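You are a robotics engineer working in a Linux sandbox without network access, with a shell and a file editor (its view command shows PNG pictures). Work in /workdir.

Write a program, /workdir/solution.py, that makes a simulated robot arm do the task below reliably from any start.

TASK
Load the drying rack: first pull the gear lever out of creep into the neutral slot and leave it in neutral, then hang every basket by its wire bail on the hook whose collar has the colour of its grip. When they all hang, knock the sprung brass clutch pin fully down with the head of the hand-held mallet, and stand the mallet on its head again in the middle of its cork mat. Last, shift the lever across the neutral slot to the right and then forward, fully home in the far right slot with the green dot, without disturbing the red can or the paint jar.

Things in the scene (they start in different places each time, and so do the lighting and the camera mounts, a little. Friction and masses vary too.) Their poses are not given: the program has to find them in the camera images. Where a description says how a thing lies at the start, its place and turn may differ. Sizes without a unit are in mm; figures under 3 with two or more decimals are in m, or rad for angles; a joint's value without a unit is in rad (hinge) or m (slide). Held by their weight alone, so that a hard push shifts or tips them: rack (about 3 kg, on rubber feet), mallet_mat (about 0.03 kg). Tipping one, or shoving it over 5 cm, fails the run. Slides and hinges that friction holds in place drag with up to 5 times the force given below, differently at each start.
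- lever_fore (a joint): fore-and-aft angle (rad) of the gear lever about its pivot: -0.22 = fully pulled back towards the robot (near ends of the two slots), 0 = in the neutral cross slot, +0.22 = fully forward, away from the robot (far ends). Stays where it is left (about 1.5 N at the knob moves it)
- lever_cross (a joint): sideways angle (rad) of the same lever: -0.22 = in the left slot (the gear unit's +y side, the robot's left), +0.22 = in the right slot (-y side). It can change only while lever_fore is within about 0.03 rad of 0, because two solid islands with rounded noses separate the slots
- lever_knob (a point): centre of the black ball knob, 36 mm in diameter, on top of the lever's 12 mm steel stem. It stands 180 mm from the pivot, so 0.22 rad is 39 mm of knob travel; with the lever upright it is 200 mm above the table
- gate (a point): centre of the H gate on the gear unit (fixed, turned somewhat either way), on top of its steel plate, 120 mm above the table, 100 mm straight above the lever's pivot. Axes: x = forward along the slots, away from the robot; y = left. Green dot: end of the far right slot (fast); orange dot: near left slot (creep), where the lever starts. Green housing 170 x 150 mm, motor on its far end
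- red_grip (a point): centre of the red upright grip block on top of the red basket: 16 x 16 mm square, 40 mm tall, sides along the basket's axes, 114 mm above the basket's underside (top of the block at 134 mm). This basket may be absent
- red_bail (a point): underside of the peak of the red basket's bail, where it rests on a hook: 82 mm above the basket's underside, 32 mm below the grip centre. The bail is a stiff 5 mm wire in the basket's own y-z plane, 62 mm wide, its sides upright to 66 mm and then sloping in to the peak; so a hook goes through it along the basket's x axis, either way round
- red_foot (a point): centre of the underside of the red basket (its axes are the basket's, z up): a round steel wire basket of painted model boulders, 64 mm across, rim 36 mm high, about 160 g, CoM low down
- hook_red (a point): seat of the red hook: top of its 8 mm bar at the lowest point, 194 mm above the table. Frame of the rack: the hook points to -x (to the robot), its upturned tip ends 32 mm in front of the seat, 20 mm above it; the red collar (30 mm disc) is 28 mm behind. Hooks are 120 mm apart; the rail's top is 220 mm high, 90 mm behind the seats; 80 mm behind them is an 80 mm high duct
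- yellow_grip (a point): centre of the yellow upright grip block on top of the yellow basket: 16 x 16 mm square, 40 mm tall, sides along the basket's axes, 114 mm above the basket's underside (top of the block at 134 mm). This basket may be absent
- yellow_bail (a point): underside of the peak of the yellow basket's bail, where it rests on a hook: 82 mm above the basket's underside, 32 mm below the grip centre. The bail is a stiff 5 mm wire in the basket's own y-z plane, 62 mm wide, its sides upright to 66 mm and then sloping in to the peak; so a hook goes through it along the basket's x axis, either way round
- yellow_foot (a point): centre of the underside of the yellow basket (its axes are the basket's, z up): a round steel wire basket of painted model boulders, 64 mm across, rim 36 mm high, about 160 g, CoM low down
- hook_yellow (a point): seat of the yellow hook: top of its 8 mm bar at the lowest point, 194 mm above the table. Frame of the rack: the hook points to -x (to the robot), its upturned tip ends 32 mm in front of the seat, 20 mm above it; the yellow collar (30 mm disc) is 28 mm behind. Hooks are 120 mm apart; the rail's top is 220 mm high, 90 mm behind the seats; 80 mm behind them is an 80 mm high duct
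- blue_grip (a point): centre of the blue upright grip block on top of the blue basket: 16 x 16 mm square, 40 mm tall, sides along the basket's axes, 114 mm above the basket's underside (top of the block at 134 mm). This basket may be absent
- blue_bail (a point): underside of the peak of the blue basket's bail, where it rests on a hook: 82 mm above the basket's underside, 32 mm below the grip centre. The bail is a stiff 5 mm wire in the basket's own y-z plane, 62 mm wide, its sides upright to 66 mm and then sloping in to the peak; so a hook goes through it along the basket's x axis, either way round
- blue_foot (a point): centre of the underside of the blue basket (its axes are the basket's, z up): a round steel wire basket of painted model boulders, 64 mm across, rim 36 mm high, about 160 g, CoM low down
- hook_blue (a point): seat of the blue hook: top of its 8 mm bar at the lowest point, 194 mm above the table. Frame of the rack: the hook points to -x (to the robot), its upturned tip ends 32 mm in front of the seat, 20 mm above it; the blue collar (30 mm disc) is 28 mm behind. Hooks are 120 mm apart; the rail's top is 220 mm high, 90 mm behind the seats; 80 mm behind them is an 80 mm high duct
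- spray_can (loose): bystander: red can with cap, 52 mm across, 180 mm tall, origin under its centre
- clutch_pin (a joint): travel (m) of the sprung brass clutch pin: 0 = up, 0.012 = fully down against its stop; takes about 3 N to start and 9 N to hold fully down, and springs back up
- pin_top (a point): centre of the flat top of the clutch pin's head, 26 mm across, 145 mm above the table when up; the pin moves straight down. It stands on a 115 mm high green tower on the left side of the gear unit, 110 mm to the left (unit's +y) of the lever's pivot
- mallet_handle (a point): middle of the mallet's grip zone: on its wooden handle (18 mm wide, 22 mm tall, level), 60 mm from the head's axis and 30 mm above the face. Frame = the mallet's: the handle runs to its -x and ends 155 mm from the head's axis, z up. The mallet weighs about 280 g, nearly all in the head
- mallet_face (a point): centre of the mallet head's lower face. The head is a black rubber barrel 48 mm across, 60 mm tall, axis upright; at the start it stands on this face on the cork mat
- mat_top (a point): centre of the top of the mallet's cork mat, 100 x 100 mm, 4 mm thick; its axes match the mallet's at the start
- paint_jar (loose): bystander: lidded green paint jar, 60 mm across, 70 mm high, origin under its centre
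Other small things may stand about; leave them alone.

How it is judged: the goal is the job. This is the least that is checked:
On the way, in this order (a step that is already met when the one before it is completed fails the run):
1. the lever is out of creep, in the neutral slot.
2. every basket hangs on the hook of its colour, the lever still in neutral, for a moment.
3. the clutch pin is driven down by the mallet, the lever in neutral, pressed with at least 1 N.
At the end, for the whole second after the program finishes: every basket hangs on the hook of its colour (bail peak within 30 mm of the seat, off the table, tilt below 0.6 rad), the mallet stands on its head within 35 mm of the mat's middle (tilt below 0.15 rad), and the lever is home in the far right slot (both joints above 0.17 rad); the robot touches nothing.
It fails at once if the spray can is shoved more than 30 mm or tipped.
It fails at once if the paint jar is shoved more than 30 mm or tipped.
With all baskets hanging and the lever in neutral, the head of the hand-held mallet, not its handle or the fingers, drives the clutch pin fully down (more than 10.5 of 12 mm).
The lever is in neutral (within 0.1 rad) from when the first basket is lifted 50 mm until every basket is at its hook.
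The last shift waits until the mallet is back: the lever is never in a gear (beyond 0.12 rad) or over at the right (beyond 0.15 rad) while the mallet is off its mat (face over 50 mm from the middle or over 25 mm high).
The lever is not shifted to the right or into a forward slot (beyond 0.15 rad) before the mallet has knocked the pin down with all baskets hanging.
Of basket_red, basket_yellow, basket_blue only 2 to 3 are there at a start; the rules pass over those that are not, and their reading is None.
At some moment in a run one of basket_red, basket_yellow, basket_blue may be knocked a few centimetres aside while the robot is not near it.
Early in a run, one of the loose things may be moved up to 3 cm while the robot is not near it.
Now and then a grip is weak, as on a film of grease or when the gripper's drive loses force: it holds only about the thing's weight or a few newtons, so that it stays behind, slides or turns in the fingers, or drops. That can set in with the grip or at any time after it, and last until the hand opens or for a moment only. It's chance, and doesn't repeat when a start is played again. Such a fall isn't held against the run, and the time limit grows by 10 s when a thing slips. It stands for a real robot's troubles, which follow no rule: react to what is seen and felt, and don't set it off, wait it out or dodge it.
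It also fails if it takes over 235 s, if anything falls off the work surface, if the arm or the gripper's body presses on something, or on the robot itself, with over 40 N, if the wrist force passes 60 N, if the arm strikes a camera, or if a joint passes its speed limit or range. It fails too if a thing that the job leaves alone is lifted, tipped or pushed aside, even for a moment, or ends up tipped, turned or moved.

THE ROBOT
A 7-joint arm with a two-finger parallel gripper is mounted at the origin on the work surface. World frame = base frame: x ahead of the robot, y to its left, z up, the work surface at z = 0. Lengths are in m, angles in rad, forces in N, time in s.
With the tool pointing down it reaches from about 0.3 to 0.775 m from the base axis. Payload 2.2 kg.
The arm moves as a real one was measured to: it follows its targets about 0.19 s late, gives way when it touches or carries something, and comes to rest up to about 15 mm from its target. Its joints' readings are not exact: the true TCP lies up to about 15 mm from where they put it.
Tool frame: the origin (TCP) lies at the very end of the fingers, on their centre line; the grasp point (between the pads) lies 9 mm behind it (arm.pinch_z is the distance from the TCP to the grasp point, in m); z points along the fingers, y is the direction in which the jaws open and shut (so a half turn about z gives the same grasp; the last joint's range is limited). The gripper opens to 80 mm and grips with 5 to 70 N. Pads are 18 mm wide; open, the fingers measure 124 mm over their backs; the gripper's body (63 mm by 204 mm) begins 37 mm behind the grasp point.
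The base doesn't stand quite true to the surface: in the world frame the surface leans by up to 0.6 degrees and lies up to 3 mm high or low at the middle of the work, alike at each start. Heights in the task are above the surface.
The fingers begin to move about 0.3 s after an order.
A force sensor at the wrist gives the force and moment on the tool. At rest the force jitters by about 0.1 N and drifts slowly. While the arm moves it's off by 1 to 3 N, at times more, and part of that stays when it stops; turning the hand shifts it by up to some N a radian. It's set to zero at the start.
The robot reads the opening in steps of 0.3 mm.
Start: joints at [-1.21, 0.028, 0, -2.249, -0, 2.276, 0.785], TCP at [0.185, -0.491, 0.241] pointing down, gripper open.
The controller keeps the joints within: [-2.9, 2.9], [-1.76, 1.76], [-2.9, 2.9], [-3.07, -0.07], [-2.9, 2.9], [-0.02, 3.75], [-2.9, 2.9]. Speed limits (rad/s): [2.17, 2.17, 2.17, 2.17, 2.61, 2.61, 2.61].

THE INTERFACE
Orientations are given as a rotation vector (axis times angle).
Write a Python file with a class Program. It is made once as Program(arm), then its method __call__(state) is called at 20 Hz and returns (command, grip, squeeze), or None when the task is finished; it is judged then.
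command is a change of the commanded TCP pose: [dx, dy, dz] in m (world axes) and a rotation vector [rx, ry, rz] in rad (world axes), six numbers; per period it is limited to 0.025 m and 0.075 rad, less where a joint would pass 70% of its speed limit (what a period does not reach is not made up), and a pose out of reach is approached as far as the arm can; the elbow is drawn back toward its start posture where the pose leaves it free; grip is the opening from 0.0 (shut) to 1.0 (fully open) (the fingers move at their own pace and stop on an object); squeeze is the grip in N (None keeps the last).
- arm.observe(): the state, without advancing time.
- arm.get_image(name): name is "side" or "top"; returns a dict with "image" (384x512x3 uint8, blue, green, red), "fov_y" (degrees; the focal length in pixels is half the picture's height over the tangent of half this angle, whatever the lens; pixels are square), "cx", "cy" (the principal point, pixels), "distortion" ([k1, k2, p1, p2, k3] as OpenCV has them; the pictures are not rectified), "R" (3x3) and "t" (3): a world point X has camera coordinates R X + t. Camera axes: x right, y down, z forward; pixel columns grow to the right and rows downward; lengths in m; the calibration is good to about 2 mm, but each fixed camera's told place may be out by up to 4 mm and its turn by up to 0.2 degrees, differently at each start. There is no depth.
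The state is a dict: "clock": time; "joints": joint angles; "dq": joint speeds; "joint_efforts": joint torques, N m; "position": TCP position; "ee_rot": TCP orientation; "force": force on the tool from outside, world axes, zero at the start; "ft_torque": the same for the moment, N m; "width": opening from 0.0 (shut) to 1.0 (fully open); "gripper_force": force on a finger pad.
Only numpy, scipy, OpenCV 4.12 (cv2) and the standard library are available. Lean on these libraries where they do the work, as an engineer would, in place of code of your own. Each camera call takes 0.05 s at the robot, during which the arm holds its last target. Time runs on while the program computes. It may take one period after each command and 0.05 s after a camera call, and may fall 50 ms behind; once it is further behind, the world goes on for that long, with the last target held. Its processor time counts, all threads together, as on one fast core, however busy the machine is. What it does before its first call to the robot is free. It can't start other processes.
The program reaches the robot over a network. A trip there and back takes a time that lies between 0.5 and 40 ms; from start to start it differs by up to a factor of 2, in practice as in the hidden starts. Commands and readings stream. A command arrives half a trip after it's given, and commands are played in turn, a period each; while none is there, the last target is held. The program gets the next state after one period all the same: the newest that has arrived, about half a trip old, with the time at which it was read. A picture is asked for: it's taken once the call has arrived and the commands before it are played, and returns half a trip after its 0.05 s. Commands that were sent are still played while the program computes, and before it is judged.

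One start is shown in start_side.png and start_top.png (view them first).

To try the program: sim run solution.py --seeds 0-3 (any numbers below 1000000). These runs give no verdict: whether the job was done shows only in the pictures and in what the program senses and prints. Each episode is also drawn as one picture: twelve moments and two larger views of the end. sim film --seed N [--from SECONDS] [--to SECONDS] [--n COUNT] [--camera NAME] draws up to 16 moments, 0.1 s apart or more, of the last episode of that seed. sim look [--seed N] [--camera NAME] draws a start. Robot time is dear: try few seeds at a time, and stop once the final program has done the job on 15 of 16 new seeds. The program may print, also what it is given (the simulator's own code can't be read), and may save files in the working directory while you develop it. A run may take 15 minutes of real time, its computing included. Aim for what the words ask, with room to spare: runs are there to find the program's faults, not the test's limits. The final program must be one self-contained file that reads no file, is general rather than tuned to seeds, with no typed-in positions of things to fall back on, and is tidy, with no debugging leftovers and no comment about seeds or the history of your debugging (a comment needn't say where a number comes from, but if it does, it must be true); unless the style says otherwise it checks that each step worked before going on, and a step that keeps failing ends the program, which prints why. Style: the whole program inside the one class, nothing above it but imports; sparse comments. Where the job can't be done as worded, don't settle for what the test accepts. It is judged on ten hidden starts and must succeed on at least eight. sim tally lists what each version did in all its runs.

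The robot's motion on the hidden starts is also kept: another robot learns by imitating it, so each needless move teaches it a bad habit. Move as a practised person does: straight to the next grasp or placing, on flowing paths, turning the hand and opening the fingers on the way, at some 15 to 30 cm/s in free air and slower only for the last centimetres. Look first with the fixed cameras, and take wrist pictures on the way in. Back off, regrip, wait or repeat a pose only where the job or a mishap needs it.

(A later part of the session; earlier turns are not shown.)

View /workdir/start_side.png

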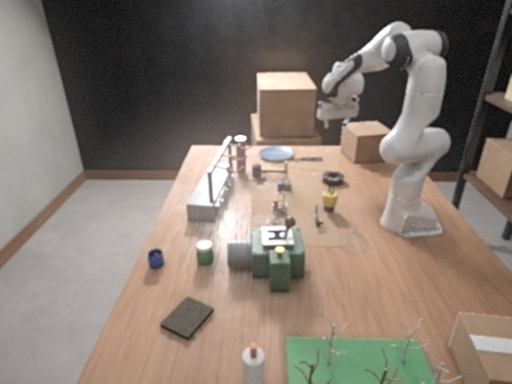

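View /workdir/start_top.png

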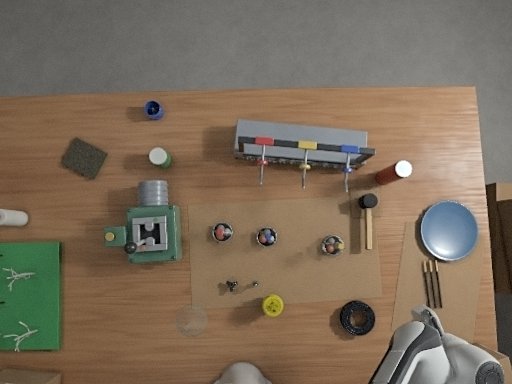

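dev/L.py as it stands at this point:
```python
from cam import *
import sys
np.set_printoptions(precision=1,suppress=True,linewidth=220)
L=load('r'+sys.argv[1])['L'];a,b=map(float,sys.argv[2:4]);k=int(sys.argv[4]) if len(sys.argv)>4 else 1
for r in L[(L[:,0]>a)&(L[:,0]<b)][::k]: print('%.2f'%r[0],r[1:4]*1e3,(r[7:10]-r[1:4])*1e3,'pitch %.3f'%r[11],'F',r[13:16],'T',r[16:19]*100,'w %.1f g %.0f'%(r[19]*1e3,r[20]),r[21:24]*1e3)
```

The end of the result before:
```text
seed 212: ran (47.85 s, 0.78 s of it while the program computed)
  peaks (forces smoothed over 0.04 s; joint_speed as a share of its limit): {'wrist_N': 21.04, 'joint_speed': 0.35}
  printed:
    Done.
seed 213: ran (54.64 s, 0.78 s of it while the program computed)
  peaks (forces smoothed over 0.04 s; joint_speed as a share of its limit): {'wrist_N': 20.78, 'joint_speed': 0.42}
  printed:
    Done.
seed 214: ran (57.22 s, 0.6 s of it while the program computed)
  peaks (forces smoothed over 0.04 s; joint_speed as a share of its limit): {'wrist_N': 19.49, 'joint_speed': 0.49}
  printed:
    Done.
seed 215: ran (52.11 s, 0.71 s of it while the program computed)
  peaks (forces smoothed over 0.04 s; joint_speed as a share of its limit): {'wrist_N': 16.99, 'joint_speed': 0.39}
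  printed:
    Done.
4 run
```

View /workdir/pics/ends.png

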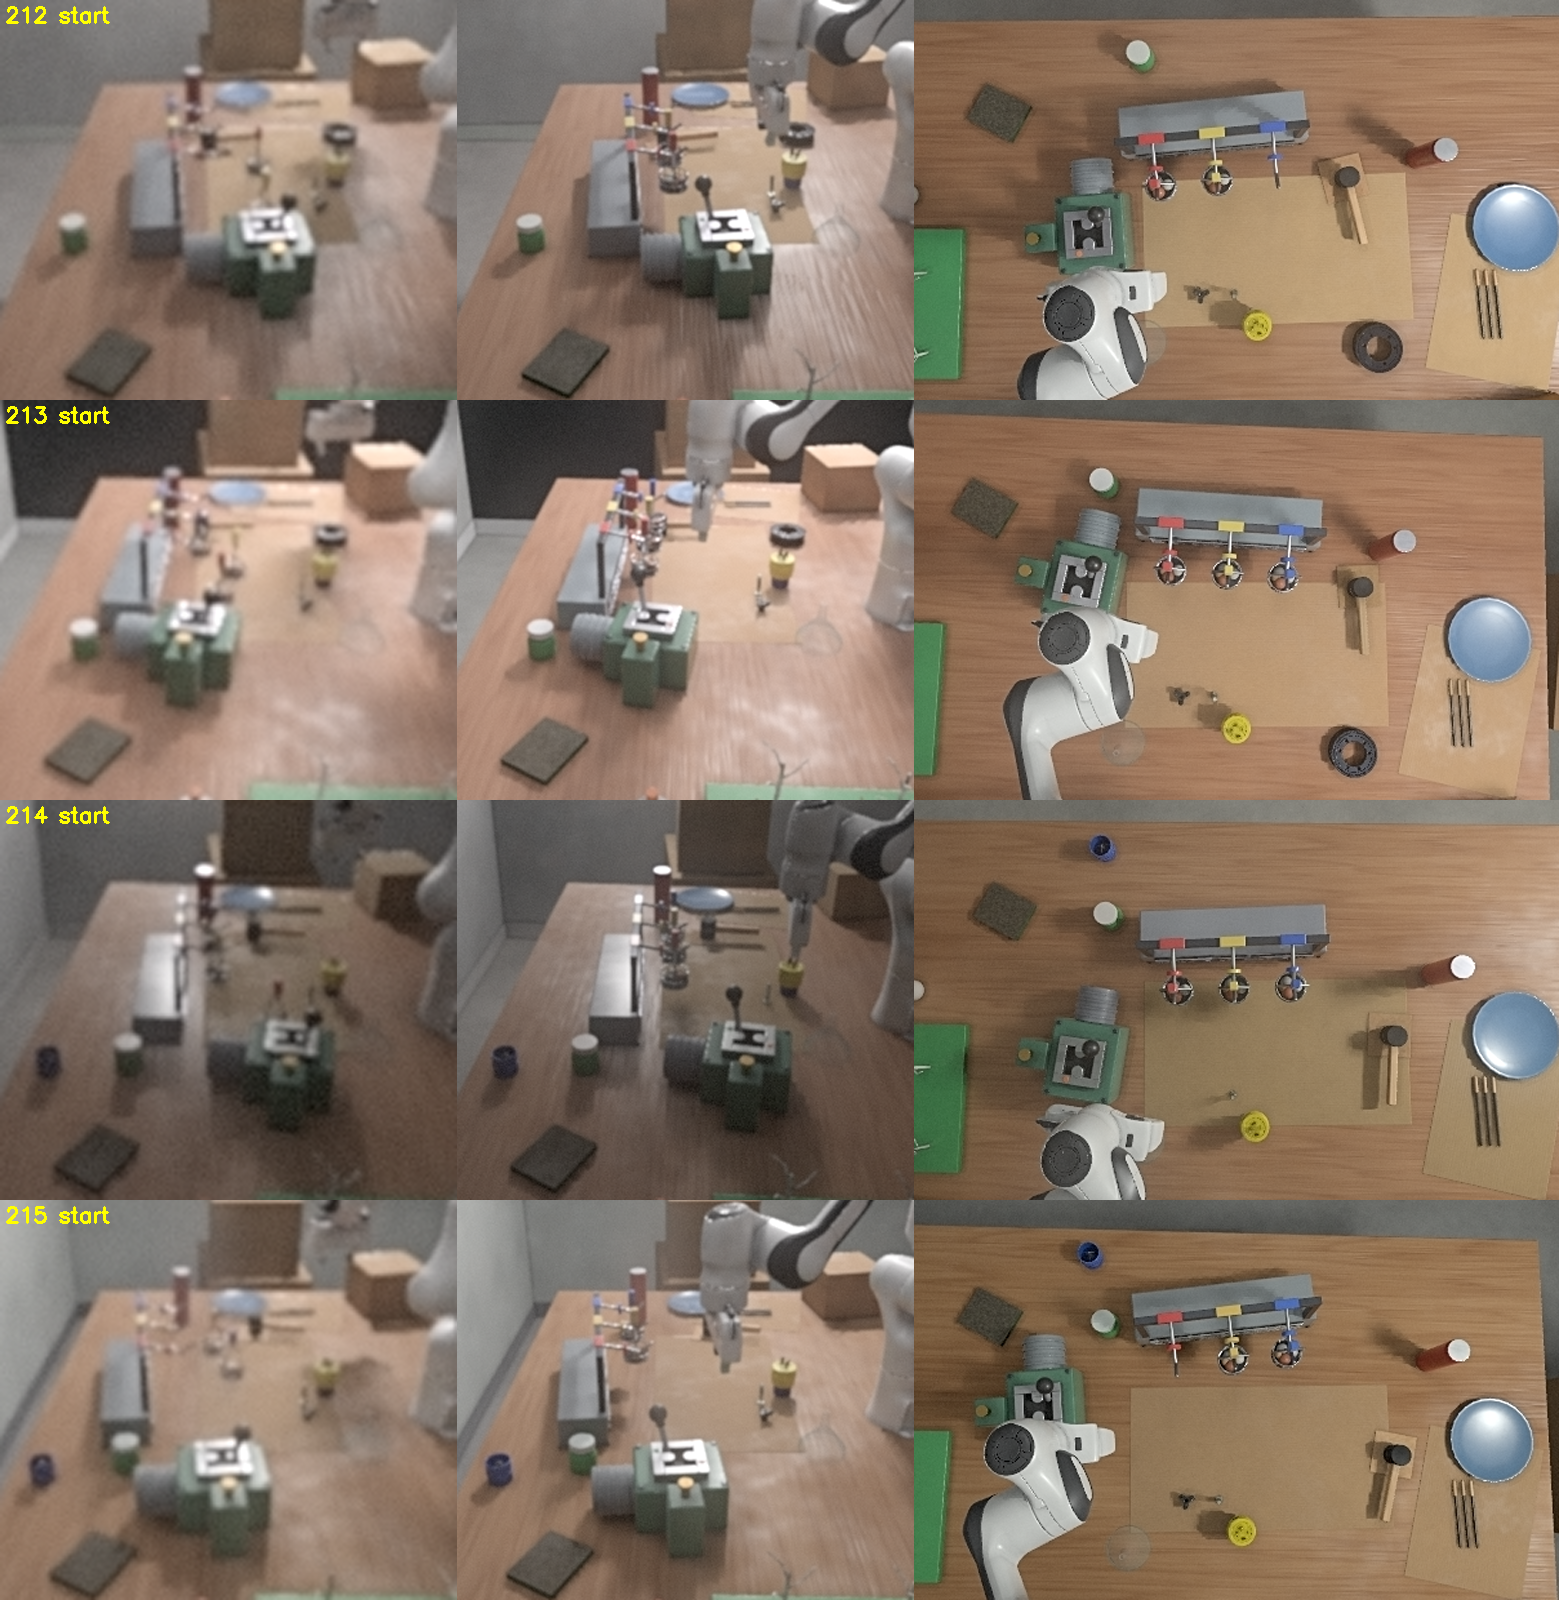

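```bash
cd /workdir && sim tally | tail -30; md5sum solution.py; sim film --seed 203 --from 9 --to 36 --n 16 --camera side
```

```text
versions 1-7: 59 runs
version 8, dev/dbg.py: 1 runs, on seeds 12; peak wrist force 10 N, highest fall 0 mm, largest shift of a thing to be left alone 0 mm
version 9, dev/dbg.py: 1 runs, on seeds 33; peak wrist force 12 N, highest fall 0 mm, largest shift of a thing to be left alone 0 mm
version 10, dev/dbg.py: 1 runs, on seeds 2; peak wrist force 18 N, highest fall 1 mm, largest shift of a thing to be left alone 0 mm
version 11, dev/dbg.py: 4 runs, on seeds 9,11,21,40; peak wrist force 30 N, highest fall 10 mm, largest shift of a thing to be left alone 0 mm
version 12, dev/dbg.py: 1 runs, on seeds 27; peak wrist force 7 N, highest fall 0 mm, largest shift of a thing to be left alone 0 mm
version 13, dev/dbg.py: 2 runs, on seeds 10,47; peak wrist force 3 N, highest fall 0 mm, largest shift of a thing to be left alone 0 mm
version 14, dev/dbg.py: 4 runs, on seeds 3,9,21,46; peak wrist force 7 N, highest fall 0 mm, largest shift of a thing to be left alone 0 mm
version 15, dev/dbg.py: 7 runs, on seeds 0,3-4,9,11,21,46; peak wrist force 19 N, highest fall 2 mm, largest shift of a thing to be left alone 3 mm
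version 16, dev/dbg.py: 8 runs, on seeds 100-107; peak wrist force 21 N, highest fall 2 mm, largest shift of a thing to be left alone 0 mm
version 17, dev/dbg.py: 1 runs, on seeds 106; peak wrist force 21 N, highest fall 2 mm, largest shift of a thing to be left alone 0 mm
version 18, dev/dbg.py: 8 runs, on seeds 108-115; peak wrist force 20 N, highest fall 2 mm, largest shift of a thing to be left alone 3 mm
version 19, solution.py as it stands: 16 runs, on seeds 200-215; peak wrist force 21 N, highest fall 2 mm, largest shift of a thing to be left alone 0 mm
879b7b06a30d53685f5adfbdbbb0e8b1  solution.py
picture: /workdir/pics/part_5_203.png
```

```bash
cd /workdir/dev && export OMP_NUM_THREADS=1 && python3 - <<'E'
import pickle,cv2,numpy as np
for nm,seeds in (('x',range(108,116)),('y',[0,3,4,9,11,21,46,46])):
  T=[]
  for s in seeds:
    P=pickle.load(open(f'/workdir/data/sr{s}.pkl','rb'))['pics']
    a=P[0][2]['image'].astype(np.float32)
    g=lambda i:cv2.GaussianBlur(i.astype(np.float32),(0,0),.8)
    ds=[]
    for p in P[-6:]:
        b=g(p[2]['image']);k=np.median(g(a)/(b+1),(0,1));ds.append(abs(g(a)-b*k).max(2))
    d=np.min(ds,0)
    o=a*.55;o[...,1]+=np.clip((d-6)*14,0,255);o=np.uint8(o.clip(0,255))[80:340,60:480]
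    o=cv2.resize(o,None,fx=1.7,fy=1.7);cv2.putText(o,str(s),(5,25),0,.8,(0,255,255),2);T.append(o)
  cv2.imwrite(f'/workdir/pics/{nm}.png',np.vstack([np.hstack(T[i:i+2]) for i in range(0,8,2)]))
E
```

View /workdir/pics/x.png

View /workdir/pics/part_5_203.png

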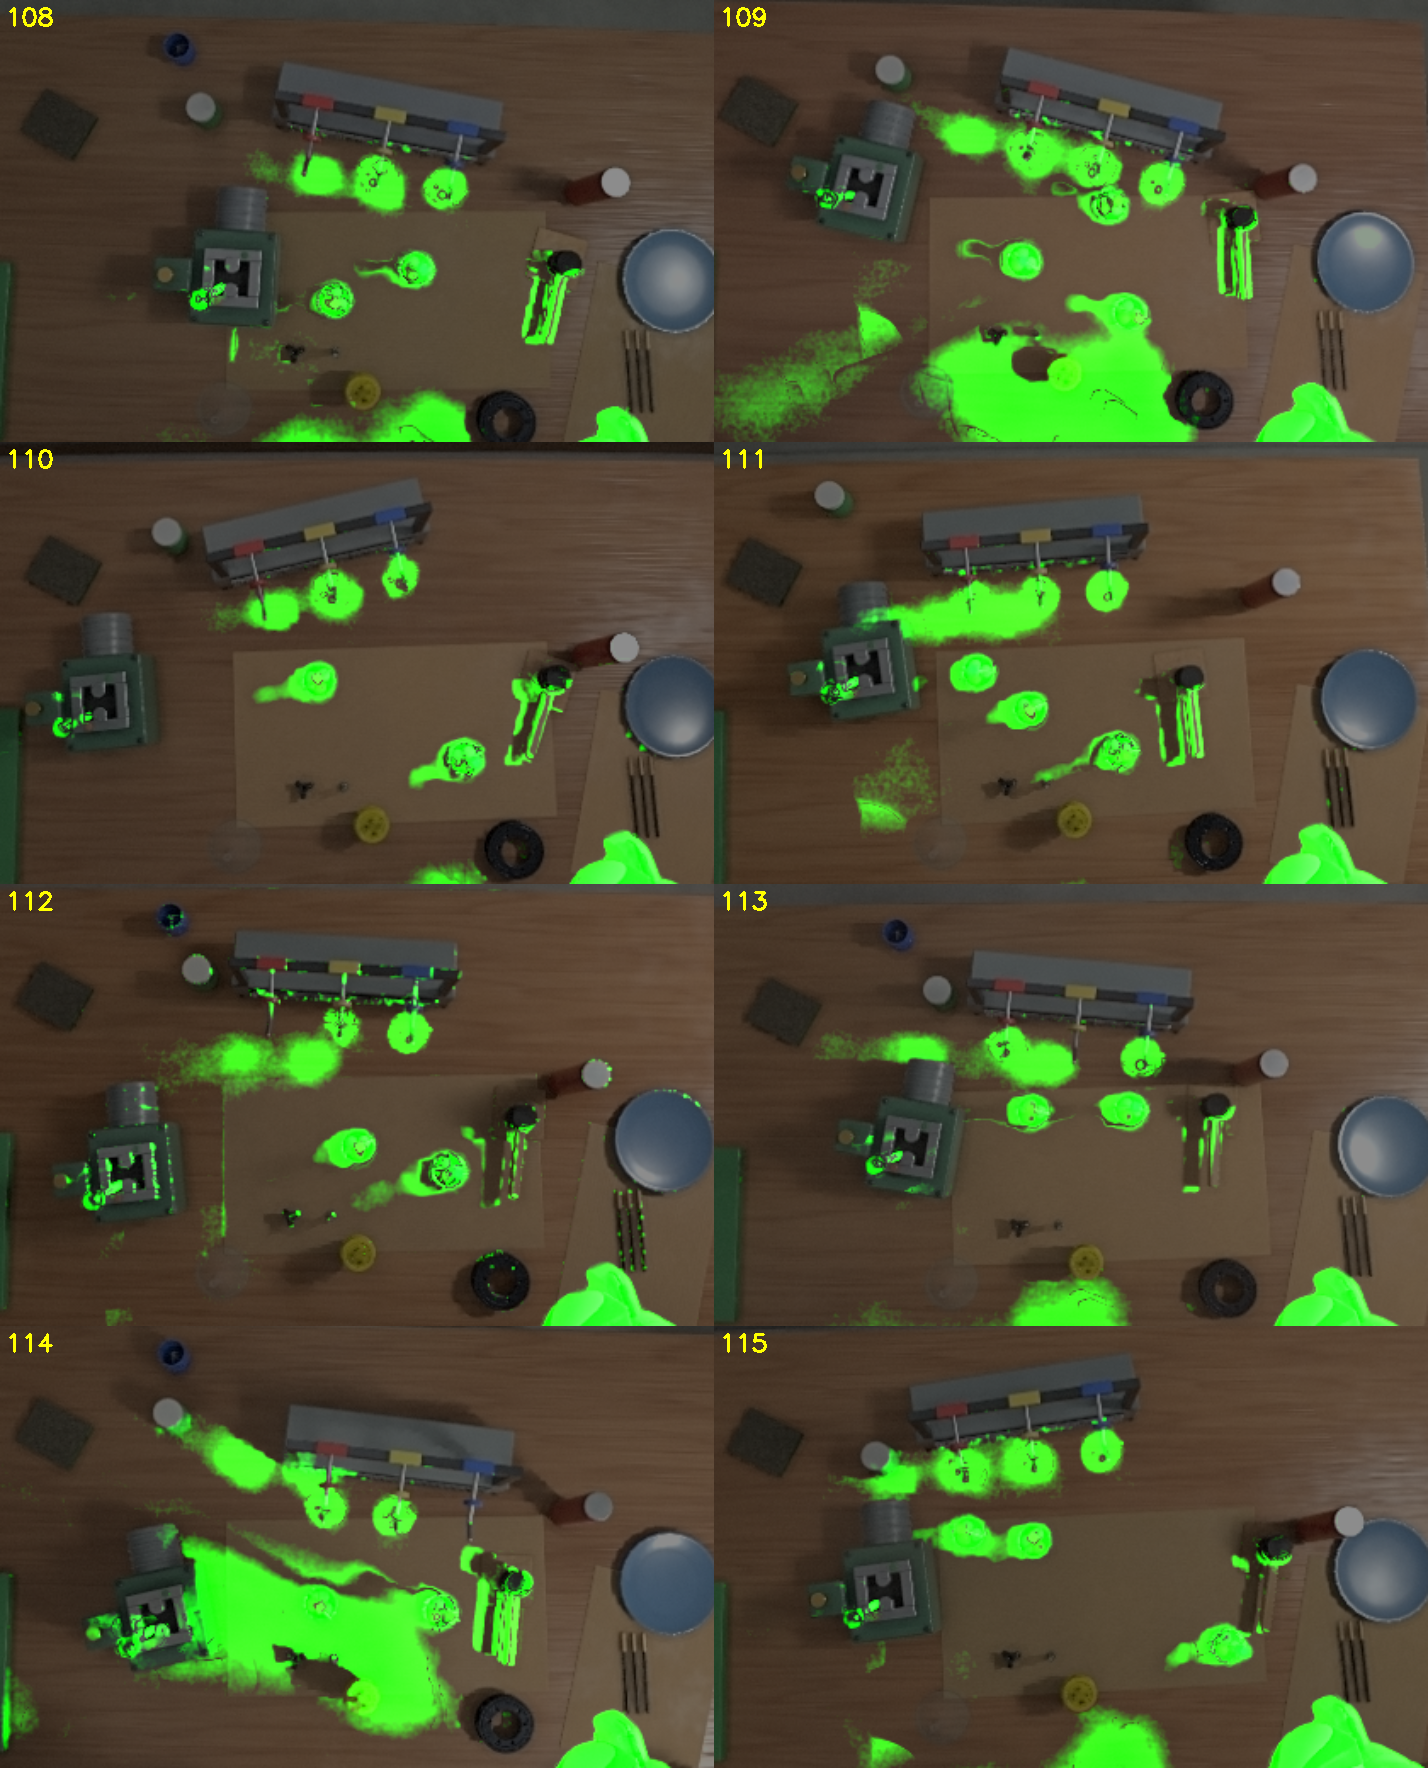

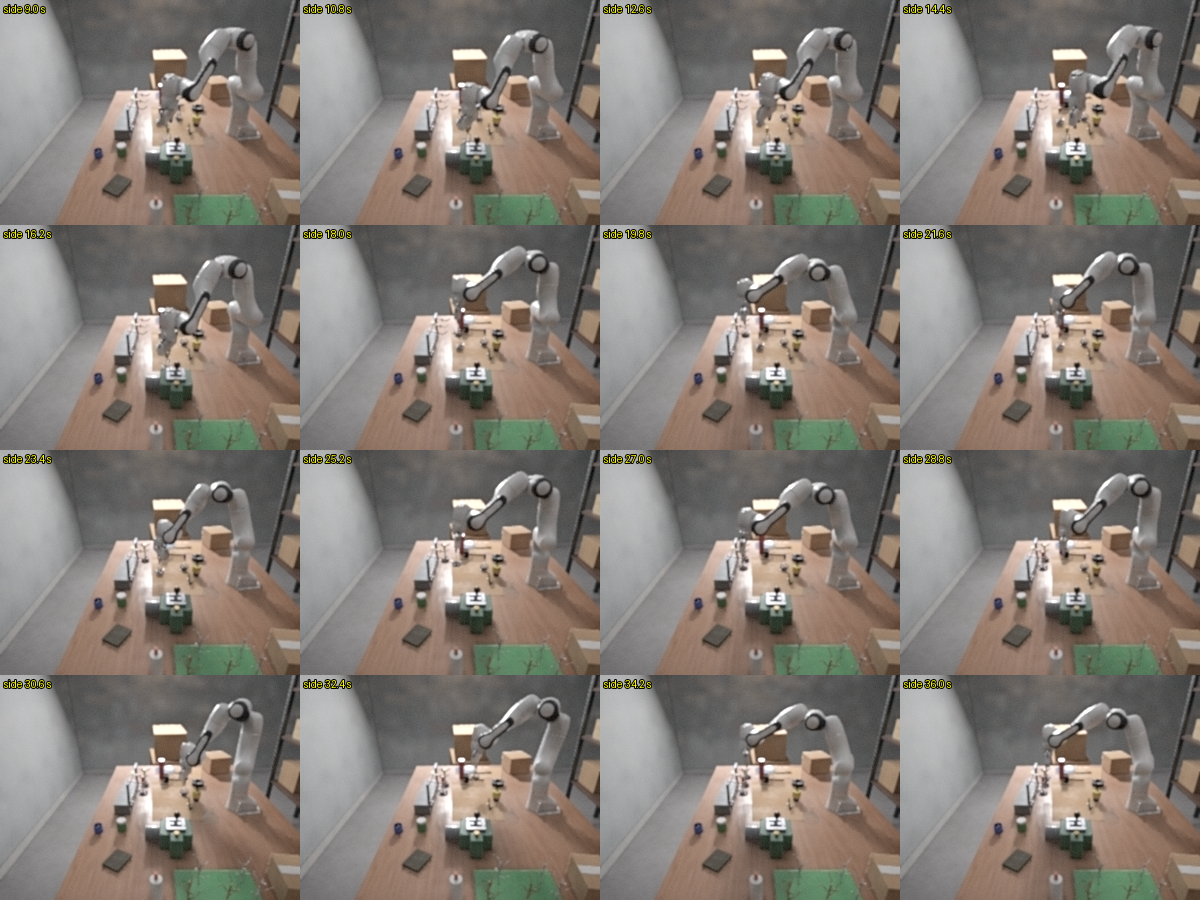

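```bash
cd /workdir/dev && export OMP_NUM_THREADS=1 && python3 - <<'E'
import pickle,cv2,numpy as np
def hp(i):
    g=np.log(i.astype(np.float32).mean(2)+15);return cv2.GaussianBlur(g,(0,0),.9)-cv2.GaussianBlur(g,(0,0),2.5)
for nm,seeds in (('x',list(range(108,116))+[115]),('y',[0,3,4,9,11,21,46,46,46])):
  T=[]
  for s in seeds:
    P=pickle.load(open(f'/workdir/data/sr{s}.pkl','rb'))['pics']
    a=P[0][2]['image']
    d=np.min([abs(hp(q[2]['image'])-hp(p[2]['image'])) for p in P[-5:] for q in P[:2]],0)
    o=a*.7;o[...,1]+=np.clip((d-.025)*5000,0,255);o=np.uint8(o.clip(0,255))[60:]
    o=cv2.resize(o,None,fx=1.25,fy=1.25);cv2.putText(o,str(s),(5,25),0,.8,(0,255,255),2);T.append(o)
  cv2.imwrite(f'/workdir/pics/{nm}.png',np.vstack([np.hstack(T[i:i+3]) for i in range(0,9,3)]))
E
```

View /workdir/pics/x.png

View /workdir/pics/y.png

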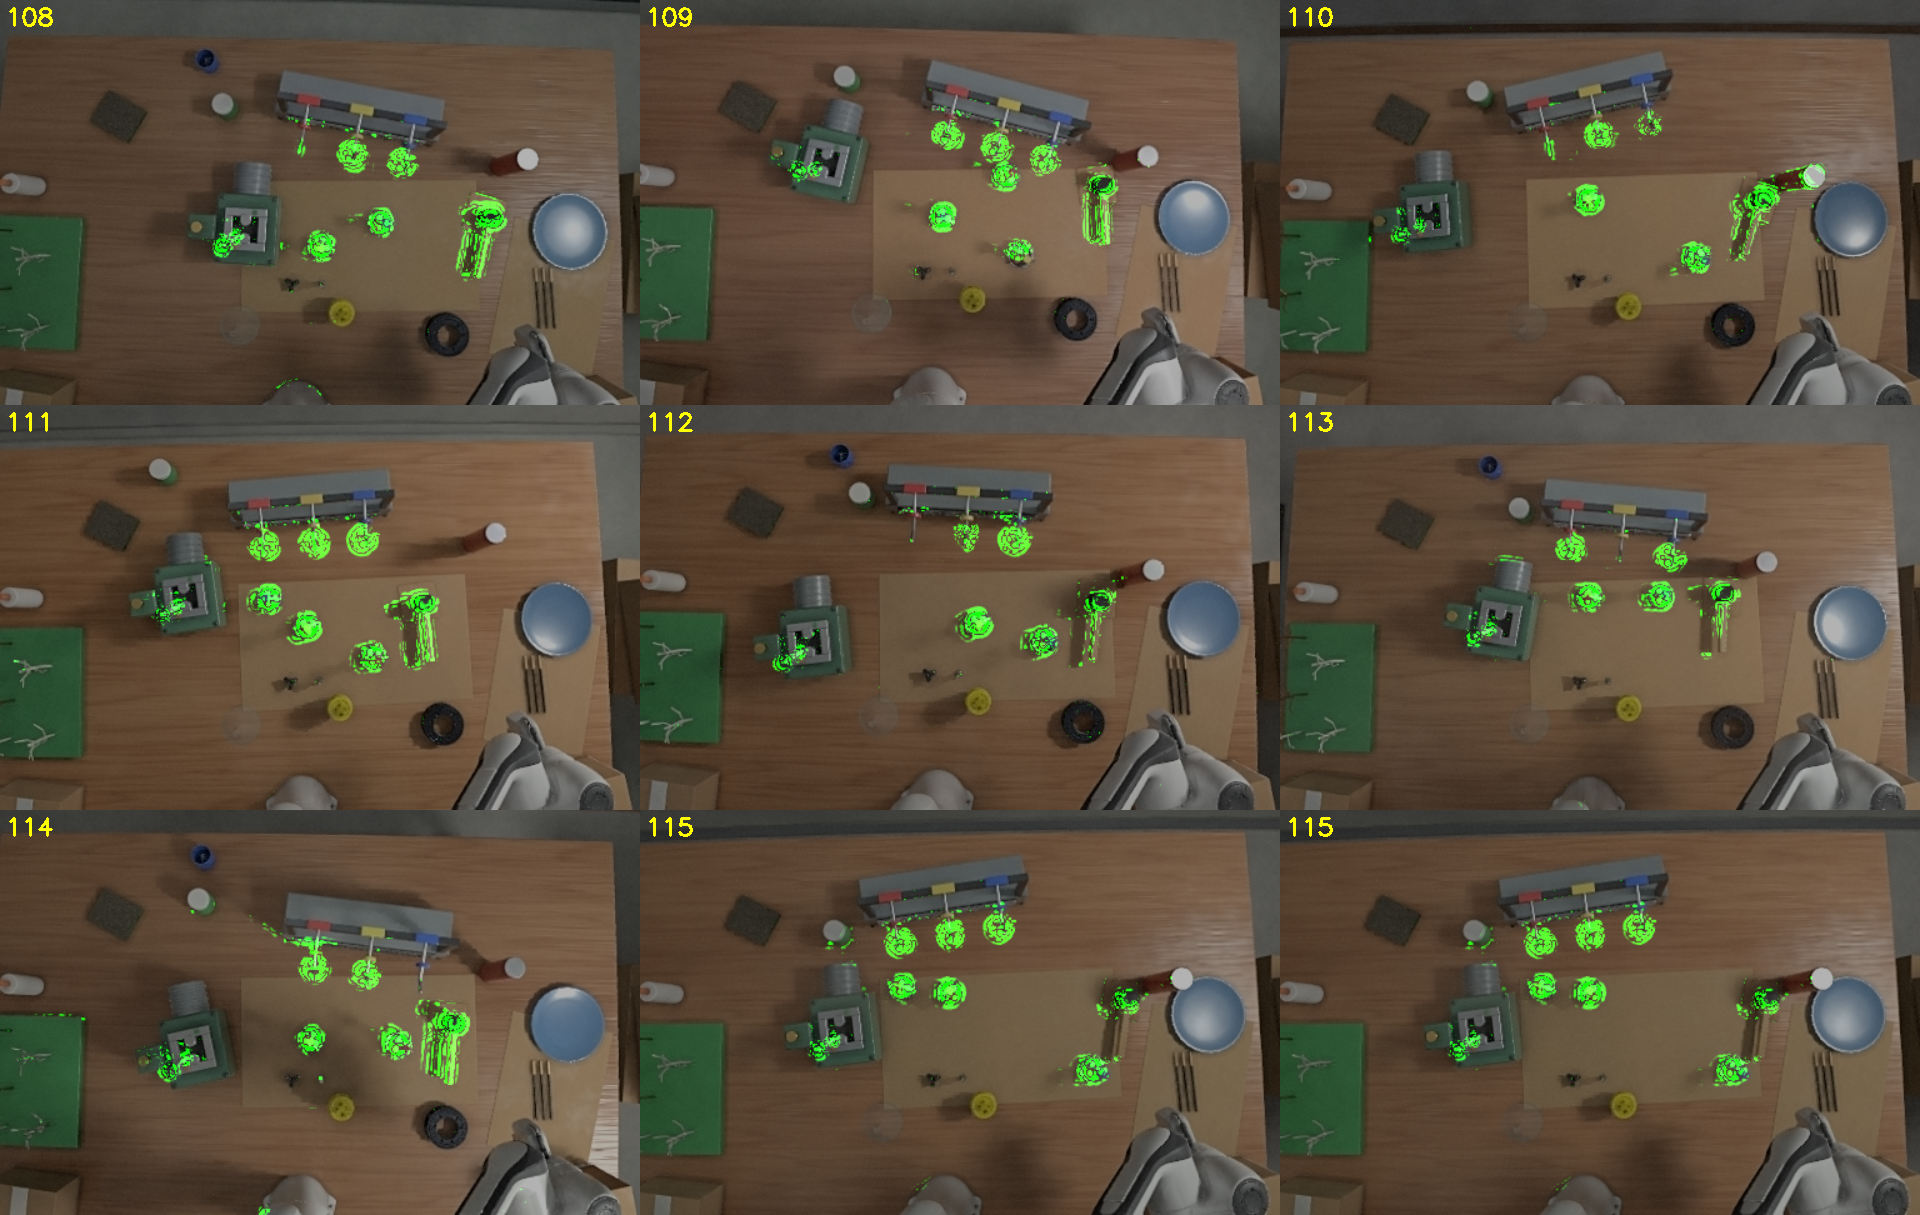

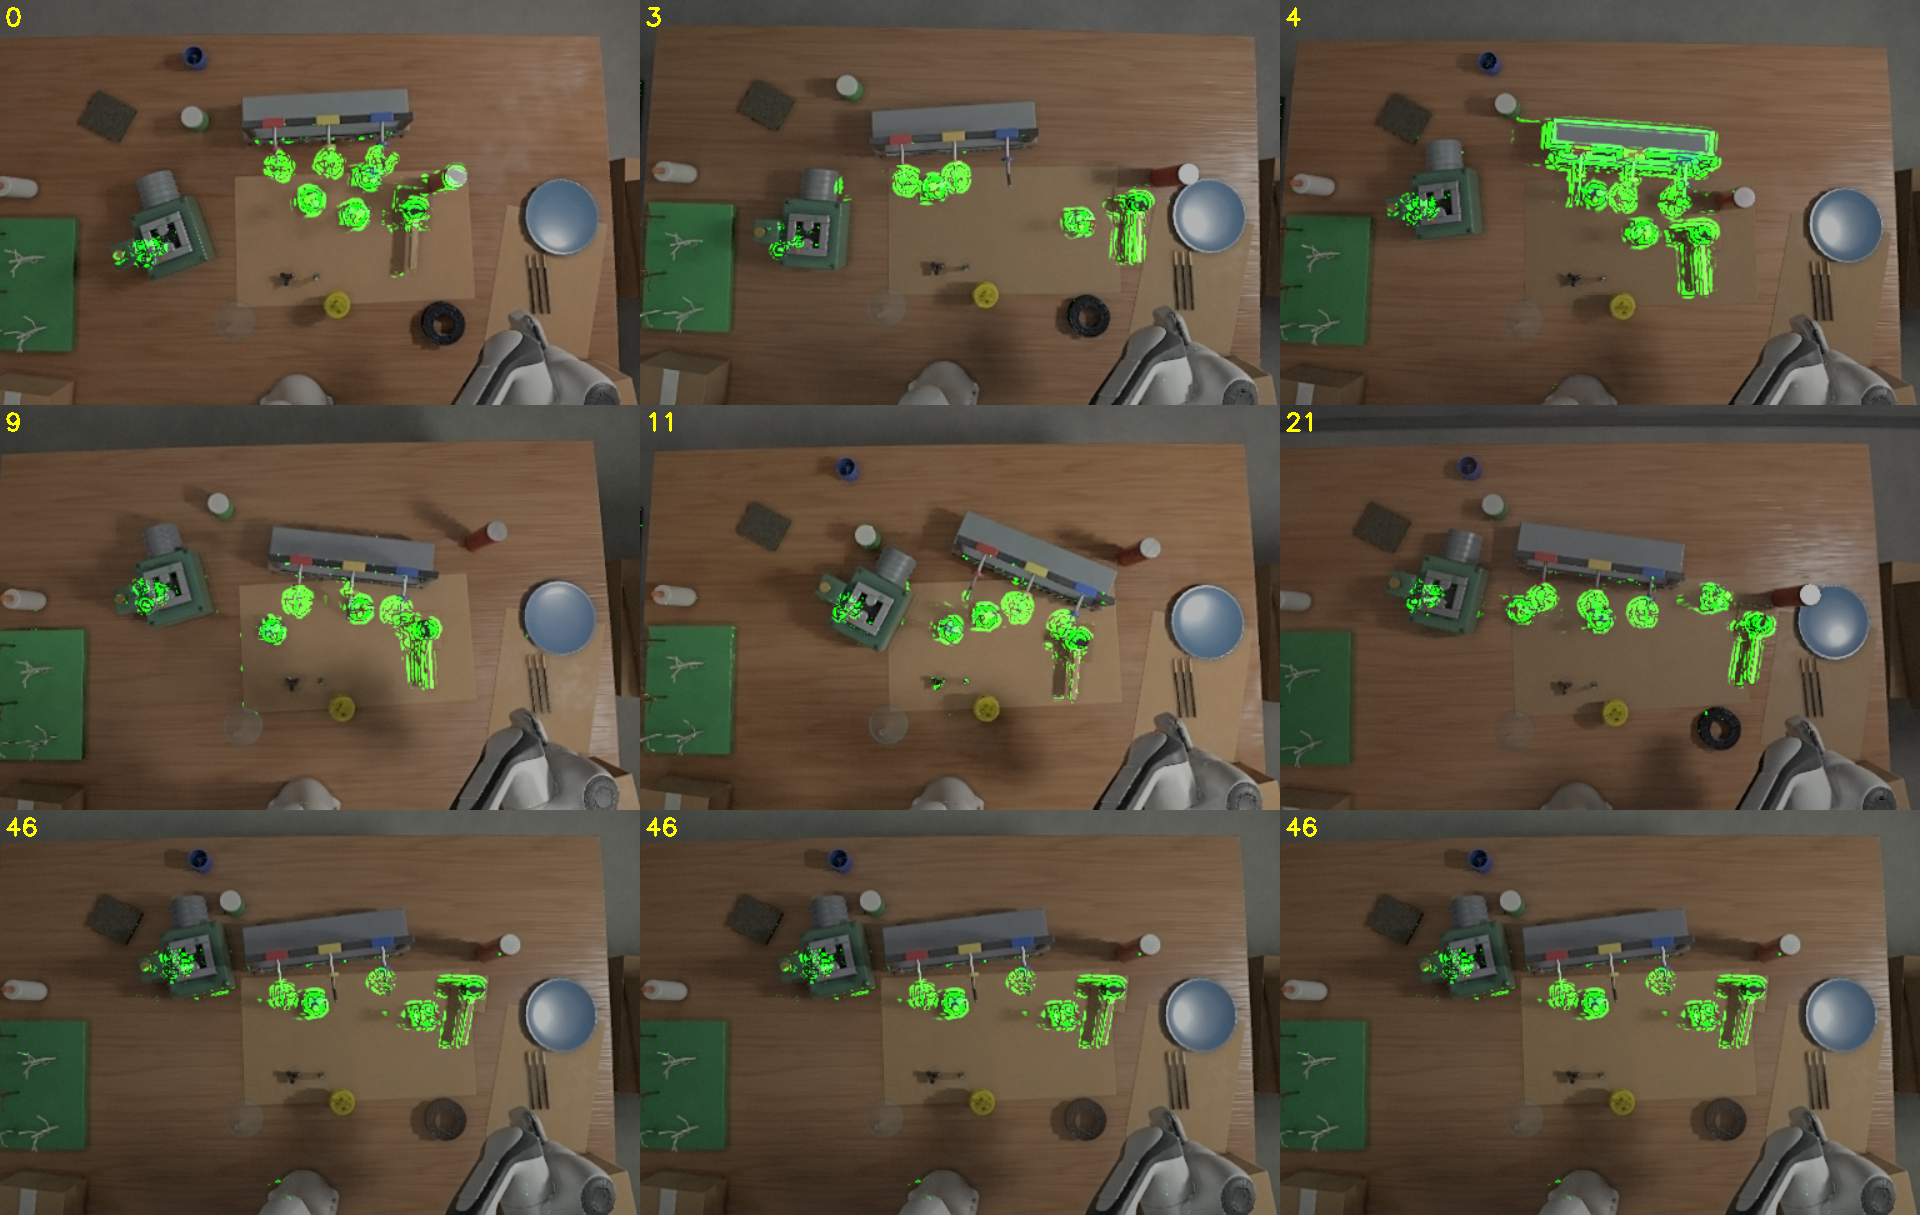

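```bash
cd /workdir/dev && export OMP_NUM_THREADS=1 && python3 - <<'E'
import pickle,cv2,numpy as np
R=[]
for s,(cx,cy) in ((110,(427,201)),(0,(364,201))):
    P=pickle.load(open(f'/workdir/data/sr{s}.pkl','rb'))['pics']
    c=lambda p:p[2]['image'][cy-13:cy+13,cx-20:cx+13].astype(np.float32).mean(2)
    out=[]
    for p in P:
        try:
            cc,w=cv2.findTransformECC(c(P[0]),c(p),np.eye(2,3,dtype=np.float32),cv2.MOTION_TRANSLATION)
            if cc>.95: out.append('%.0f:(%.1f,%.1f)'%(p[0],*w[:,2]))
        except Exception: pass
    print(s,*out)
    R.append(np.hstack([cv2.resize(p[2]['image'][cy-25:cy+55,cx-75:cx+25],None,fx=6,fy=6,interpolation=cv2.INTER_CUBIC) for p in (P[0],P[-1])]))
cv2.imwrite('/workdir/pics/x.png',np.vstack(R))
E
python3 L.py 110 26.6 28.4 2; python3 L.py 110 38.4 40.6 2
```

View /workdir/pics/x.png

```text
110 0:(0.0,-0.0) 4:(-0.0,-0.0) 5:(-0.0,-0.0) 7:(-0.0,-0.0) 9:(0.0,0.0) 11:(0.0,0.0) 15:(-0.0,-0.0) 17:(0.0,0.0) 18:(0.0,-0.0) 23:(-0.0,0.0) 25:(0.0,0.0) 26:(0.0,0.1) 39:(0.4,-0.6) 43:(0.6,-0.7) 45:(0.6,-0.7) 48:(0.6,-0.8) 50:(0.6,-0.7)
0 0:(-0.0,0.0) 3:(-0.0,-0.0) 5:(0.0,-0.0) 7:(0.0,-0.0) 9:(0.0,-0.0) 11:(0.0,-0.0) 16:(0.0,-0.0) 17:(0.0,-0.0) 18:(0.0,-0.0) 22:(0.0,-0.0) 26:(-0.0,-0.0) 33:(-0.0,-0.0) 44:(-0.0,-0.0) 46:(-0.0,-0.0) 57:(0.2,-0.8) 59:(0.2,-0.7) 71:(0.3,-1.0) 74:(0.3,-1.0) 76:(0.3,-1.0) 79:(0.3,-1.0) 81:(0.3,-1.0)
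26.63 [ 467.3 -437.6   33. ] [ 1.5 -0.1  5.2] pitch -0.009 F [0.  0.5 0.1] T [-0.9 -1.6 -0.3] w 50.0 g 0 [ 3.2 -1.8 -0. ]
26.73 [ 467.3 -437.6   33. ] [ 1.5 -0.4  4.7] pitch -0.009 F [0.3 0.8 0.7] T [-0.5  0.4  0.1] w 50.0 g 0 [ 2.8 -1.8 -1. ]
26.83 [ 467.3 -437.6   33. ] [1.3 0.1 3.4] pitch -0.008 F [0.2 0.6 0.1] T [0.6 1.2 0.8] w 47.8 g 0 [ 2.6 -1.7 -1.7]
26.93 [ 467.3 -437.6   33. ] [1.  1.  1.7] pitch -0.006 F [0.5 0.8 0.2] T [ 0.4 -0.2 -0.1] w 39.2 g 0 [ 2.4 -1.9 -2.2]
27.03 [ 467.3 -437.6   33. ] [0.9 1.8 0.3] pitch -0.004 F [ 0.6  0.8 -0.1] T [0.5 0.3 0.4] w 29.4 g 0 [ 2.2 -2.2 -2.3]
27.13 [ 467.3 -437.6   33. ] [ 0.7  2.  -0.3] pitch -0.003 F [-0.4  0.7  0.1] T [-4.2 11.2 -2. ] w 19.6 g 0 [ 2.  -2.6 -2.2]
27.23 [ 467.3 -437.6   34.4] [ 0.6  1.8 -1.7] pitch -0.003 F [-0.1  1.7  0. ] T [6.3 5.9 3.9] w 17.6 g 69 [ 1.9 -3.  -2.2]
27.33 [ 467.3 -437.6   42.1] [ 0.5  1.7 -9.4] pitch -0.003 F [-0.2  2.   0.6] T [16.5  9.3  3.4] w 17.6 g 69 [ 1.8 -3.3 -2.1]
27.43 [ 467.3 -437.6   58.1] [  0.6   1.5 -25.3] pitch -0.003 F [ 0.2  1.6 -1.3] T [11.   5.9  3.3] w 17.6 g 69 [ 1.7 -3.6 -2. ]
27.53 [ 467.3 -437.6   82.1] [  1.    0.4 -48.4] pitch -0.004 F [-0.4  2.1 -1.7] T [15.3  7.5  3.8] w 17.9 g 23 [ 1.5 -3.8 -1.6]
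27.63 [ 467.3 -437.6  110.1] [  2.8  -1.5 -71.7] pitch -0.010 F [ 0.1  0.6 -4.2] T [ 4.  14.8  1.4] w 17.6 g 70 [ 1.2 -3.6 -0.9]
27.73 [ 467.2 -437.2  133.2] [  4.3  -3.3 -83. ] pitch -0.011 F [-0.1  0.2 -4.3] T [ 5.5 15.2  0. ] w 17.6 g 70 [ 0.9 -3.4 -0.1]
27.83 [ 467.1 -434.6  151. ] [  6.1  -7.1 -78.8] pitch -0.009 F [ 0.2  0.3 -4.8] T [ 4.3 14.4  0.8] w 17.6 g 70 [ 0.6 -3.2  0.5]
27.93 [ 466.8 -429.2  165.3] [  8.  -13.4 -64.2] pitch -0.011 F [ 0.8  1.  -2.9] T [ 1.9 13.4  0.6] w 17.6 g 70 [ 0.3 -3.   0.9]
28.03 [ 466.3 -420.6  178.6] [  9.6 -21.9 -49.1] pitch -0.014 F [ 0.3  0.6 -1.8] T [ 1.5 10.8  0.6] w 17.6 g 70 [-0.3 -2.6  1.1]
28.13 [ 465.6 -409.9  189. ] [ 10.5 -30.9 -36.9] pitch -0.017 F [ 1.3  0.3 -1.9] T [-3.  11.3  1. ] w 17.6 g 70 [-1. -2.  1.]
28.23 [ 464.8 -395.2  198.1] [ 10.4 -40.5 -30.6] pitch -0.017 F [ 0.2 -0.4 -2.1] T [-3.5 12.   0.5] w 17.6 g 70 [-1.9 -1.3  0.8]
28.33 [ 463.8 -379.1  204.7] [  9.7 -48.  -27.5] pitch -0.014 F [ 0.1 -0.6 -1.9] T [-3.8 15.1  1.1] w 17.6 g 70 [-2.6 -0.6  0.7]
38.43 [ 458.9 -430.3   57.6] [-4.1  8.3 34.7] pitch 0.015 F [-0.2  1.1 -3.7] T [3.8 7.1 0.5] w 17.6 g 70 [2.9 0.6 4.4]
38.53 [ 458.9 -430.3   51.5] [-4.7  8.  22.7] pitch 0.018 F [-0.5  1.3 -3.3] T [ 4.7  9.  -0.4] w 17.6 g 70 [ 3.4 -0.2  4.7]
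38.63 [ 458.9 -430.3   45.5] [-4.6  7.4 16.5] pitch 0.018 F [ 0.1  0.6 -3.9] T [5.1 9.9 0.9] w 17.6 g 70 [ 4.  -1.2  5.2]
38.73 [ 458.9 -430.3   39.5] [-3.5  6.2 15.7] pitch 0.015 F [-0.2  0.8 -3. ] T [4.1 9.6 0.2] w 17.6 g 70 [ 4.7 -2.3  5.8]
38.83 [ 458.9 -430.3   33.5] [-1.7  4.5 18. ] pitch 0.009 F [-0.1  1.2 -2.6] T [ 1.8  7.8 -0. ] w 17.6 g 70 [ 5.  -3.2  5.9]
38.93 [ 458.9 -430.3   27.5] [-0.1  2.9 20.8] pitch 0.002 F [ 0.2  1.3 -2.2] T [0.4 8.8 0.4] w 17.6 g 70 [ 5.1 -3.7  5.5]
39.03 [ 458.9 -430.3   21.5] [ 0.6  1.9 22.4] pitch -0.003 F [ 0.4  0.4 -2.4] T [1.3 9.2 0.2] w 17.6 g 70 [ 5.  -4.1  4.8]
39.13 [ 458.9 -430.3   17.7] [ 0.5  1.7 20. ] pitch -0.005 F [-0.3  0.3 -2.1] T [ 0.7 11.7  0.4] w 17.6 g 70 [ 4.9 -4.4  4.1]
39.23 [ 458.9 -430.3   35.1] [1.4 0.7 0. ] pitch -0.013 F [-2.5  3.2  7.5] T [27.9 10.2  6.9] w 17.6 g 70 [ 4.7 -4.6  4.1]
39.42 [ 458.9 -430.3   35.1] [ 2.8 -1.1  1.3] pitch -0.017 F [-0.1  0.9 -1.5] T [ 8.4 14.   2.9] w 17.6 g 70 [ 4.2 -4.4  3.9]
39.52 [ 458.9 -430.3   35.1] [ 2.8 -1.3  1.4] pitch -0.016 F [ 0.3  0.5 -1.5] T [-1.1  6.3 -0.5] w 17.6 g 70 [ 3.6 -4.2  3.6]
39.62 [ 458.9 -430.3   35.1] [ 2.9 -1.5  1.5] pitch -0.015 F [0.4 0.7 0.1] T [ 1.9  0.5 -0.5] w 23.6 g 0 [ 3.1 -3.9  3.3]
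39.72 [ 458.9 -430.3   35.1] [ 3.  -1.7  1.6] pitch -0.014 F [0.1 0.8 0.2] T [0.5 1.4 0.2] w 33.2 g 0 [ 2.5 -3.5  3. ]
39.82 [ 458.6 -430.2   36.5] [ 3.  -1.8 -0.1] pitch -0.013 F [0.1 0.8 0.2] T [0.8 1.2 1.2] w 43.0 g 0 [ 1.9 -3.2  2.7]
39.92 [ 457.3 -429.7   44.1] [ 4.1 -2.3 -7.9] pitch -0.012 F [0.2 1.  0. ] T [1.5 2.3 1.3] w 49.0 g 0 [ 1.4 -2.8  2.5]
40.02 [ 454.5 -428.8   59.8] [  6.6  -3.3 -23.9] pitch -0.011 F [ 0.5  0.8 -0. ] T [2.1 1.7 0.8] w 49.8 g 0 [ 0.9 -2.5  2.4]
40.12 [ 451.6 -427.8   83.6] [  9.5  -5.1 -46.6] pitch -0.012 F [ 0.   0.8 -0.7] T [4.5 3.6 0.5] w 50.0 g 0 [ 0.4 -2.   2.6]
40.22 [ 450.1 -427.3  111.6] [ 11.5  -7.2 -68.1] pitch -0.014 F [ 0.5  0.3 -0.8] T [1.5 1.9 0.3] w 53.3 g 0 [-0.1 -1.4  2.9]
40.32 [ 449.4 -427.   139.6] [ 12.5  -8.6 -81. ] pitch -0.012 F [ 0.1  1.2 -1.5] T [1.5 1.5 1. ] w 62.4 g 0 [-0.7 -0.9  3.3]
40.42 [ 449.2 -427.   165.6] [ 13.   -9.1 -82.5] pitch -0.011 F [-0.4  0.3 -1.4] T [0.2 0.7 0.1] w 68.9 g 0 [-1.2 -0.5  3.4]
40.52 [ 449.2 -426.2  184. ] [ 13.1  -9.7 -69.9] pitch -0.013 F [0.3 2.2 0.2] T [-0.8 -0.6  0.3] w 69.9 g 0 [-1.7 -0.1  3.3]
```

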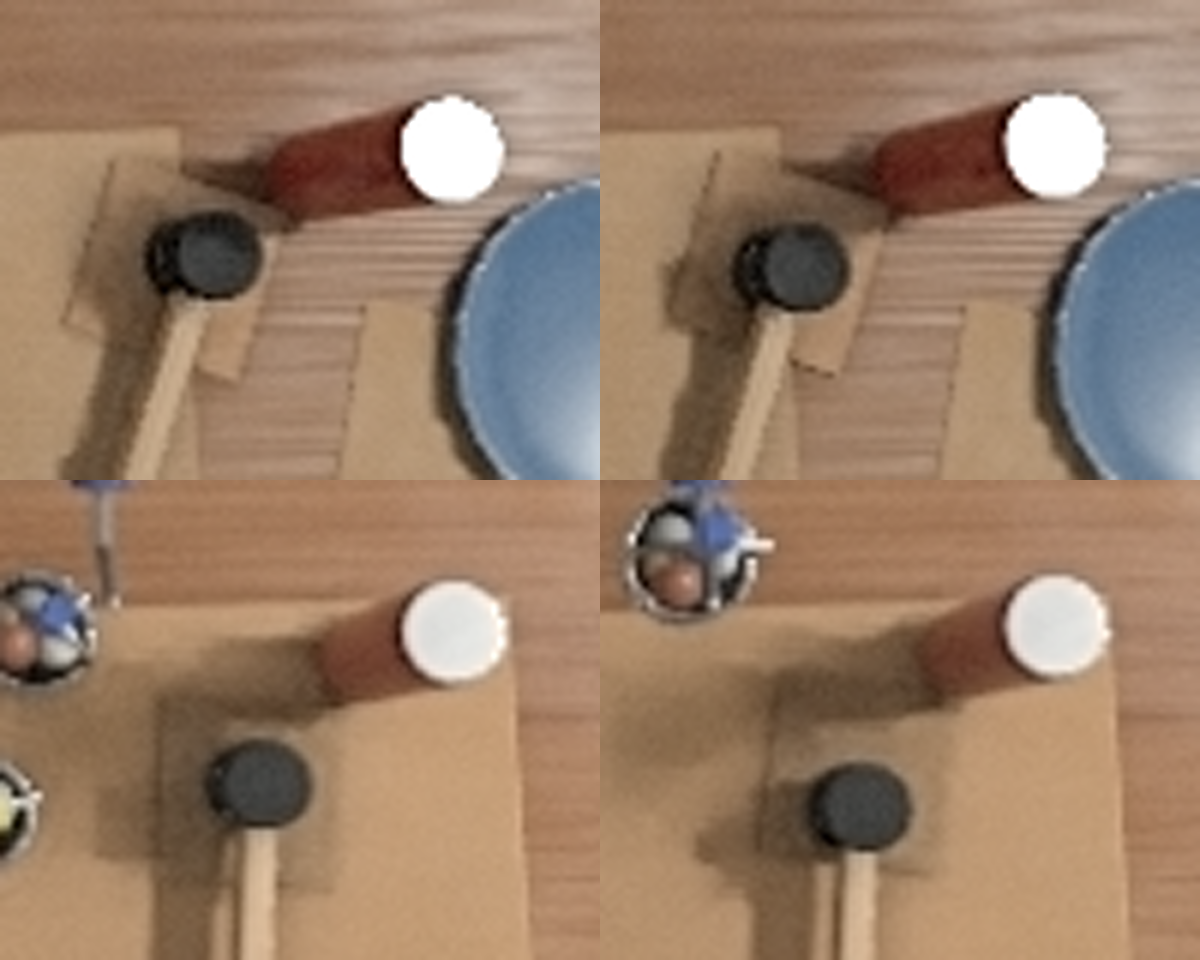

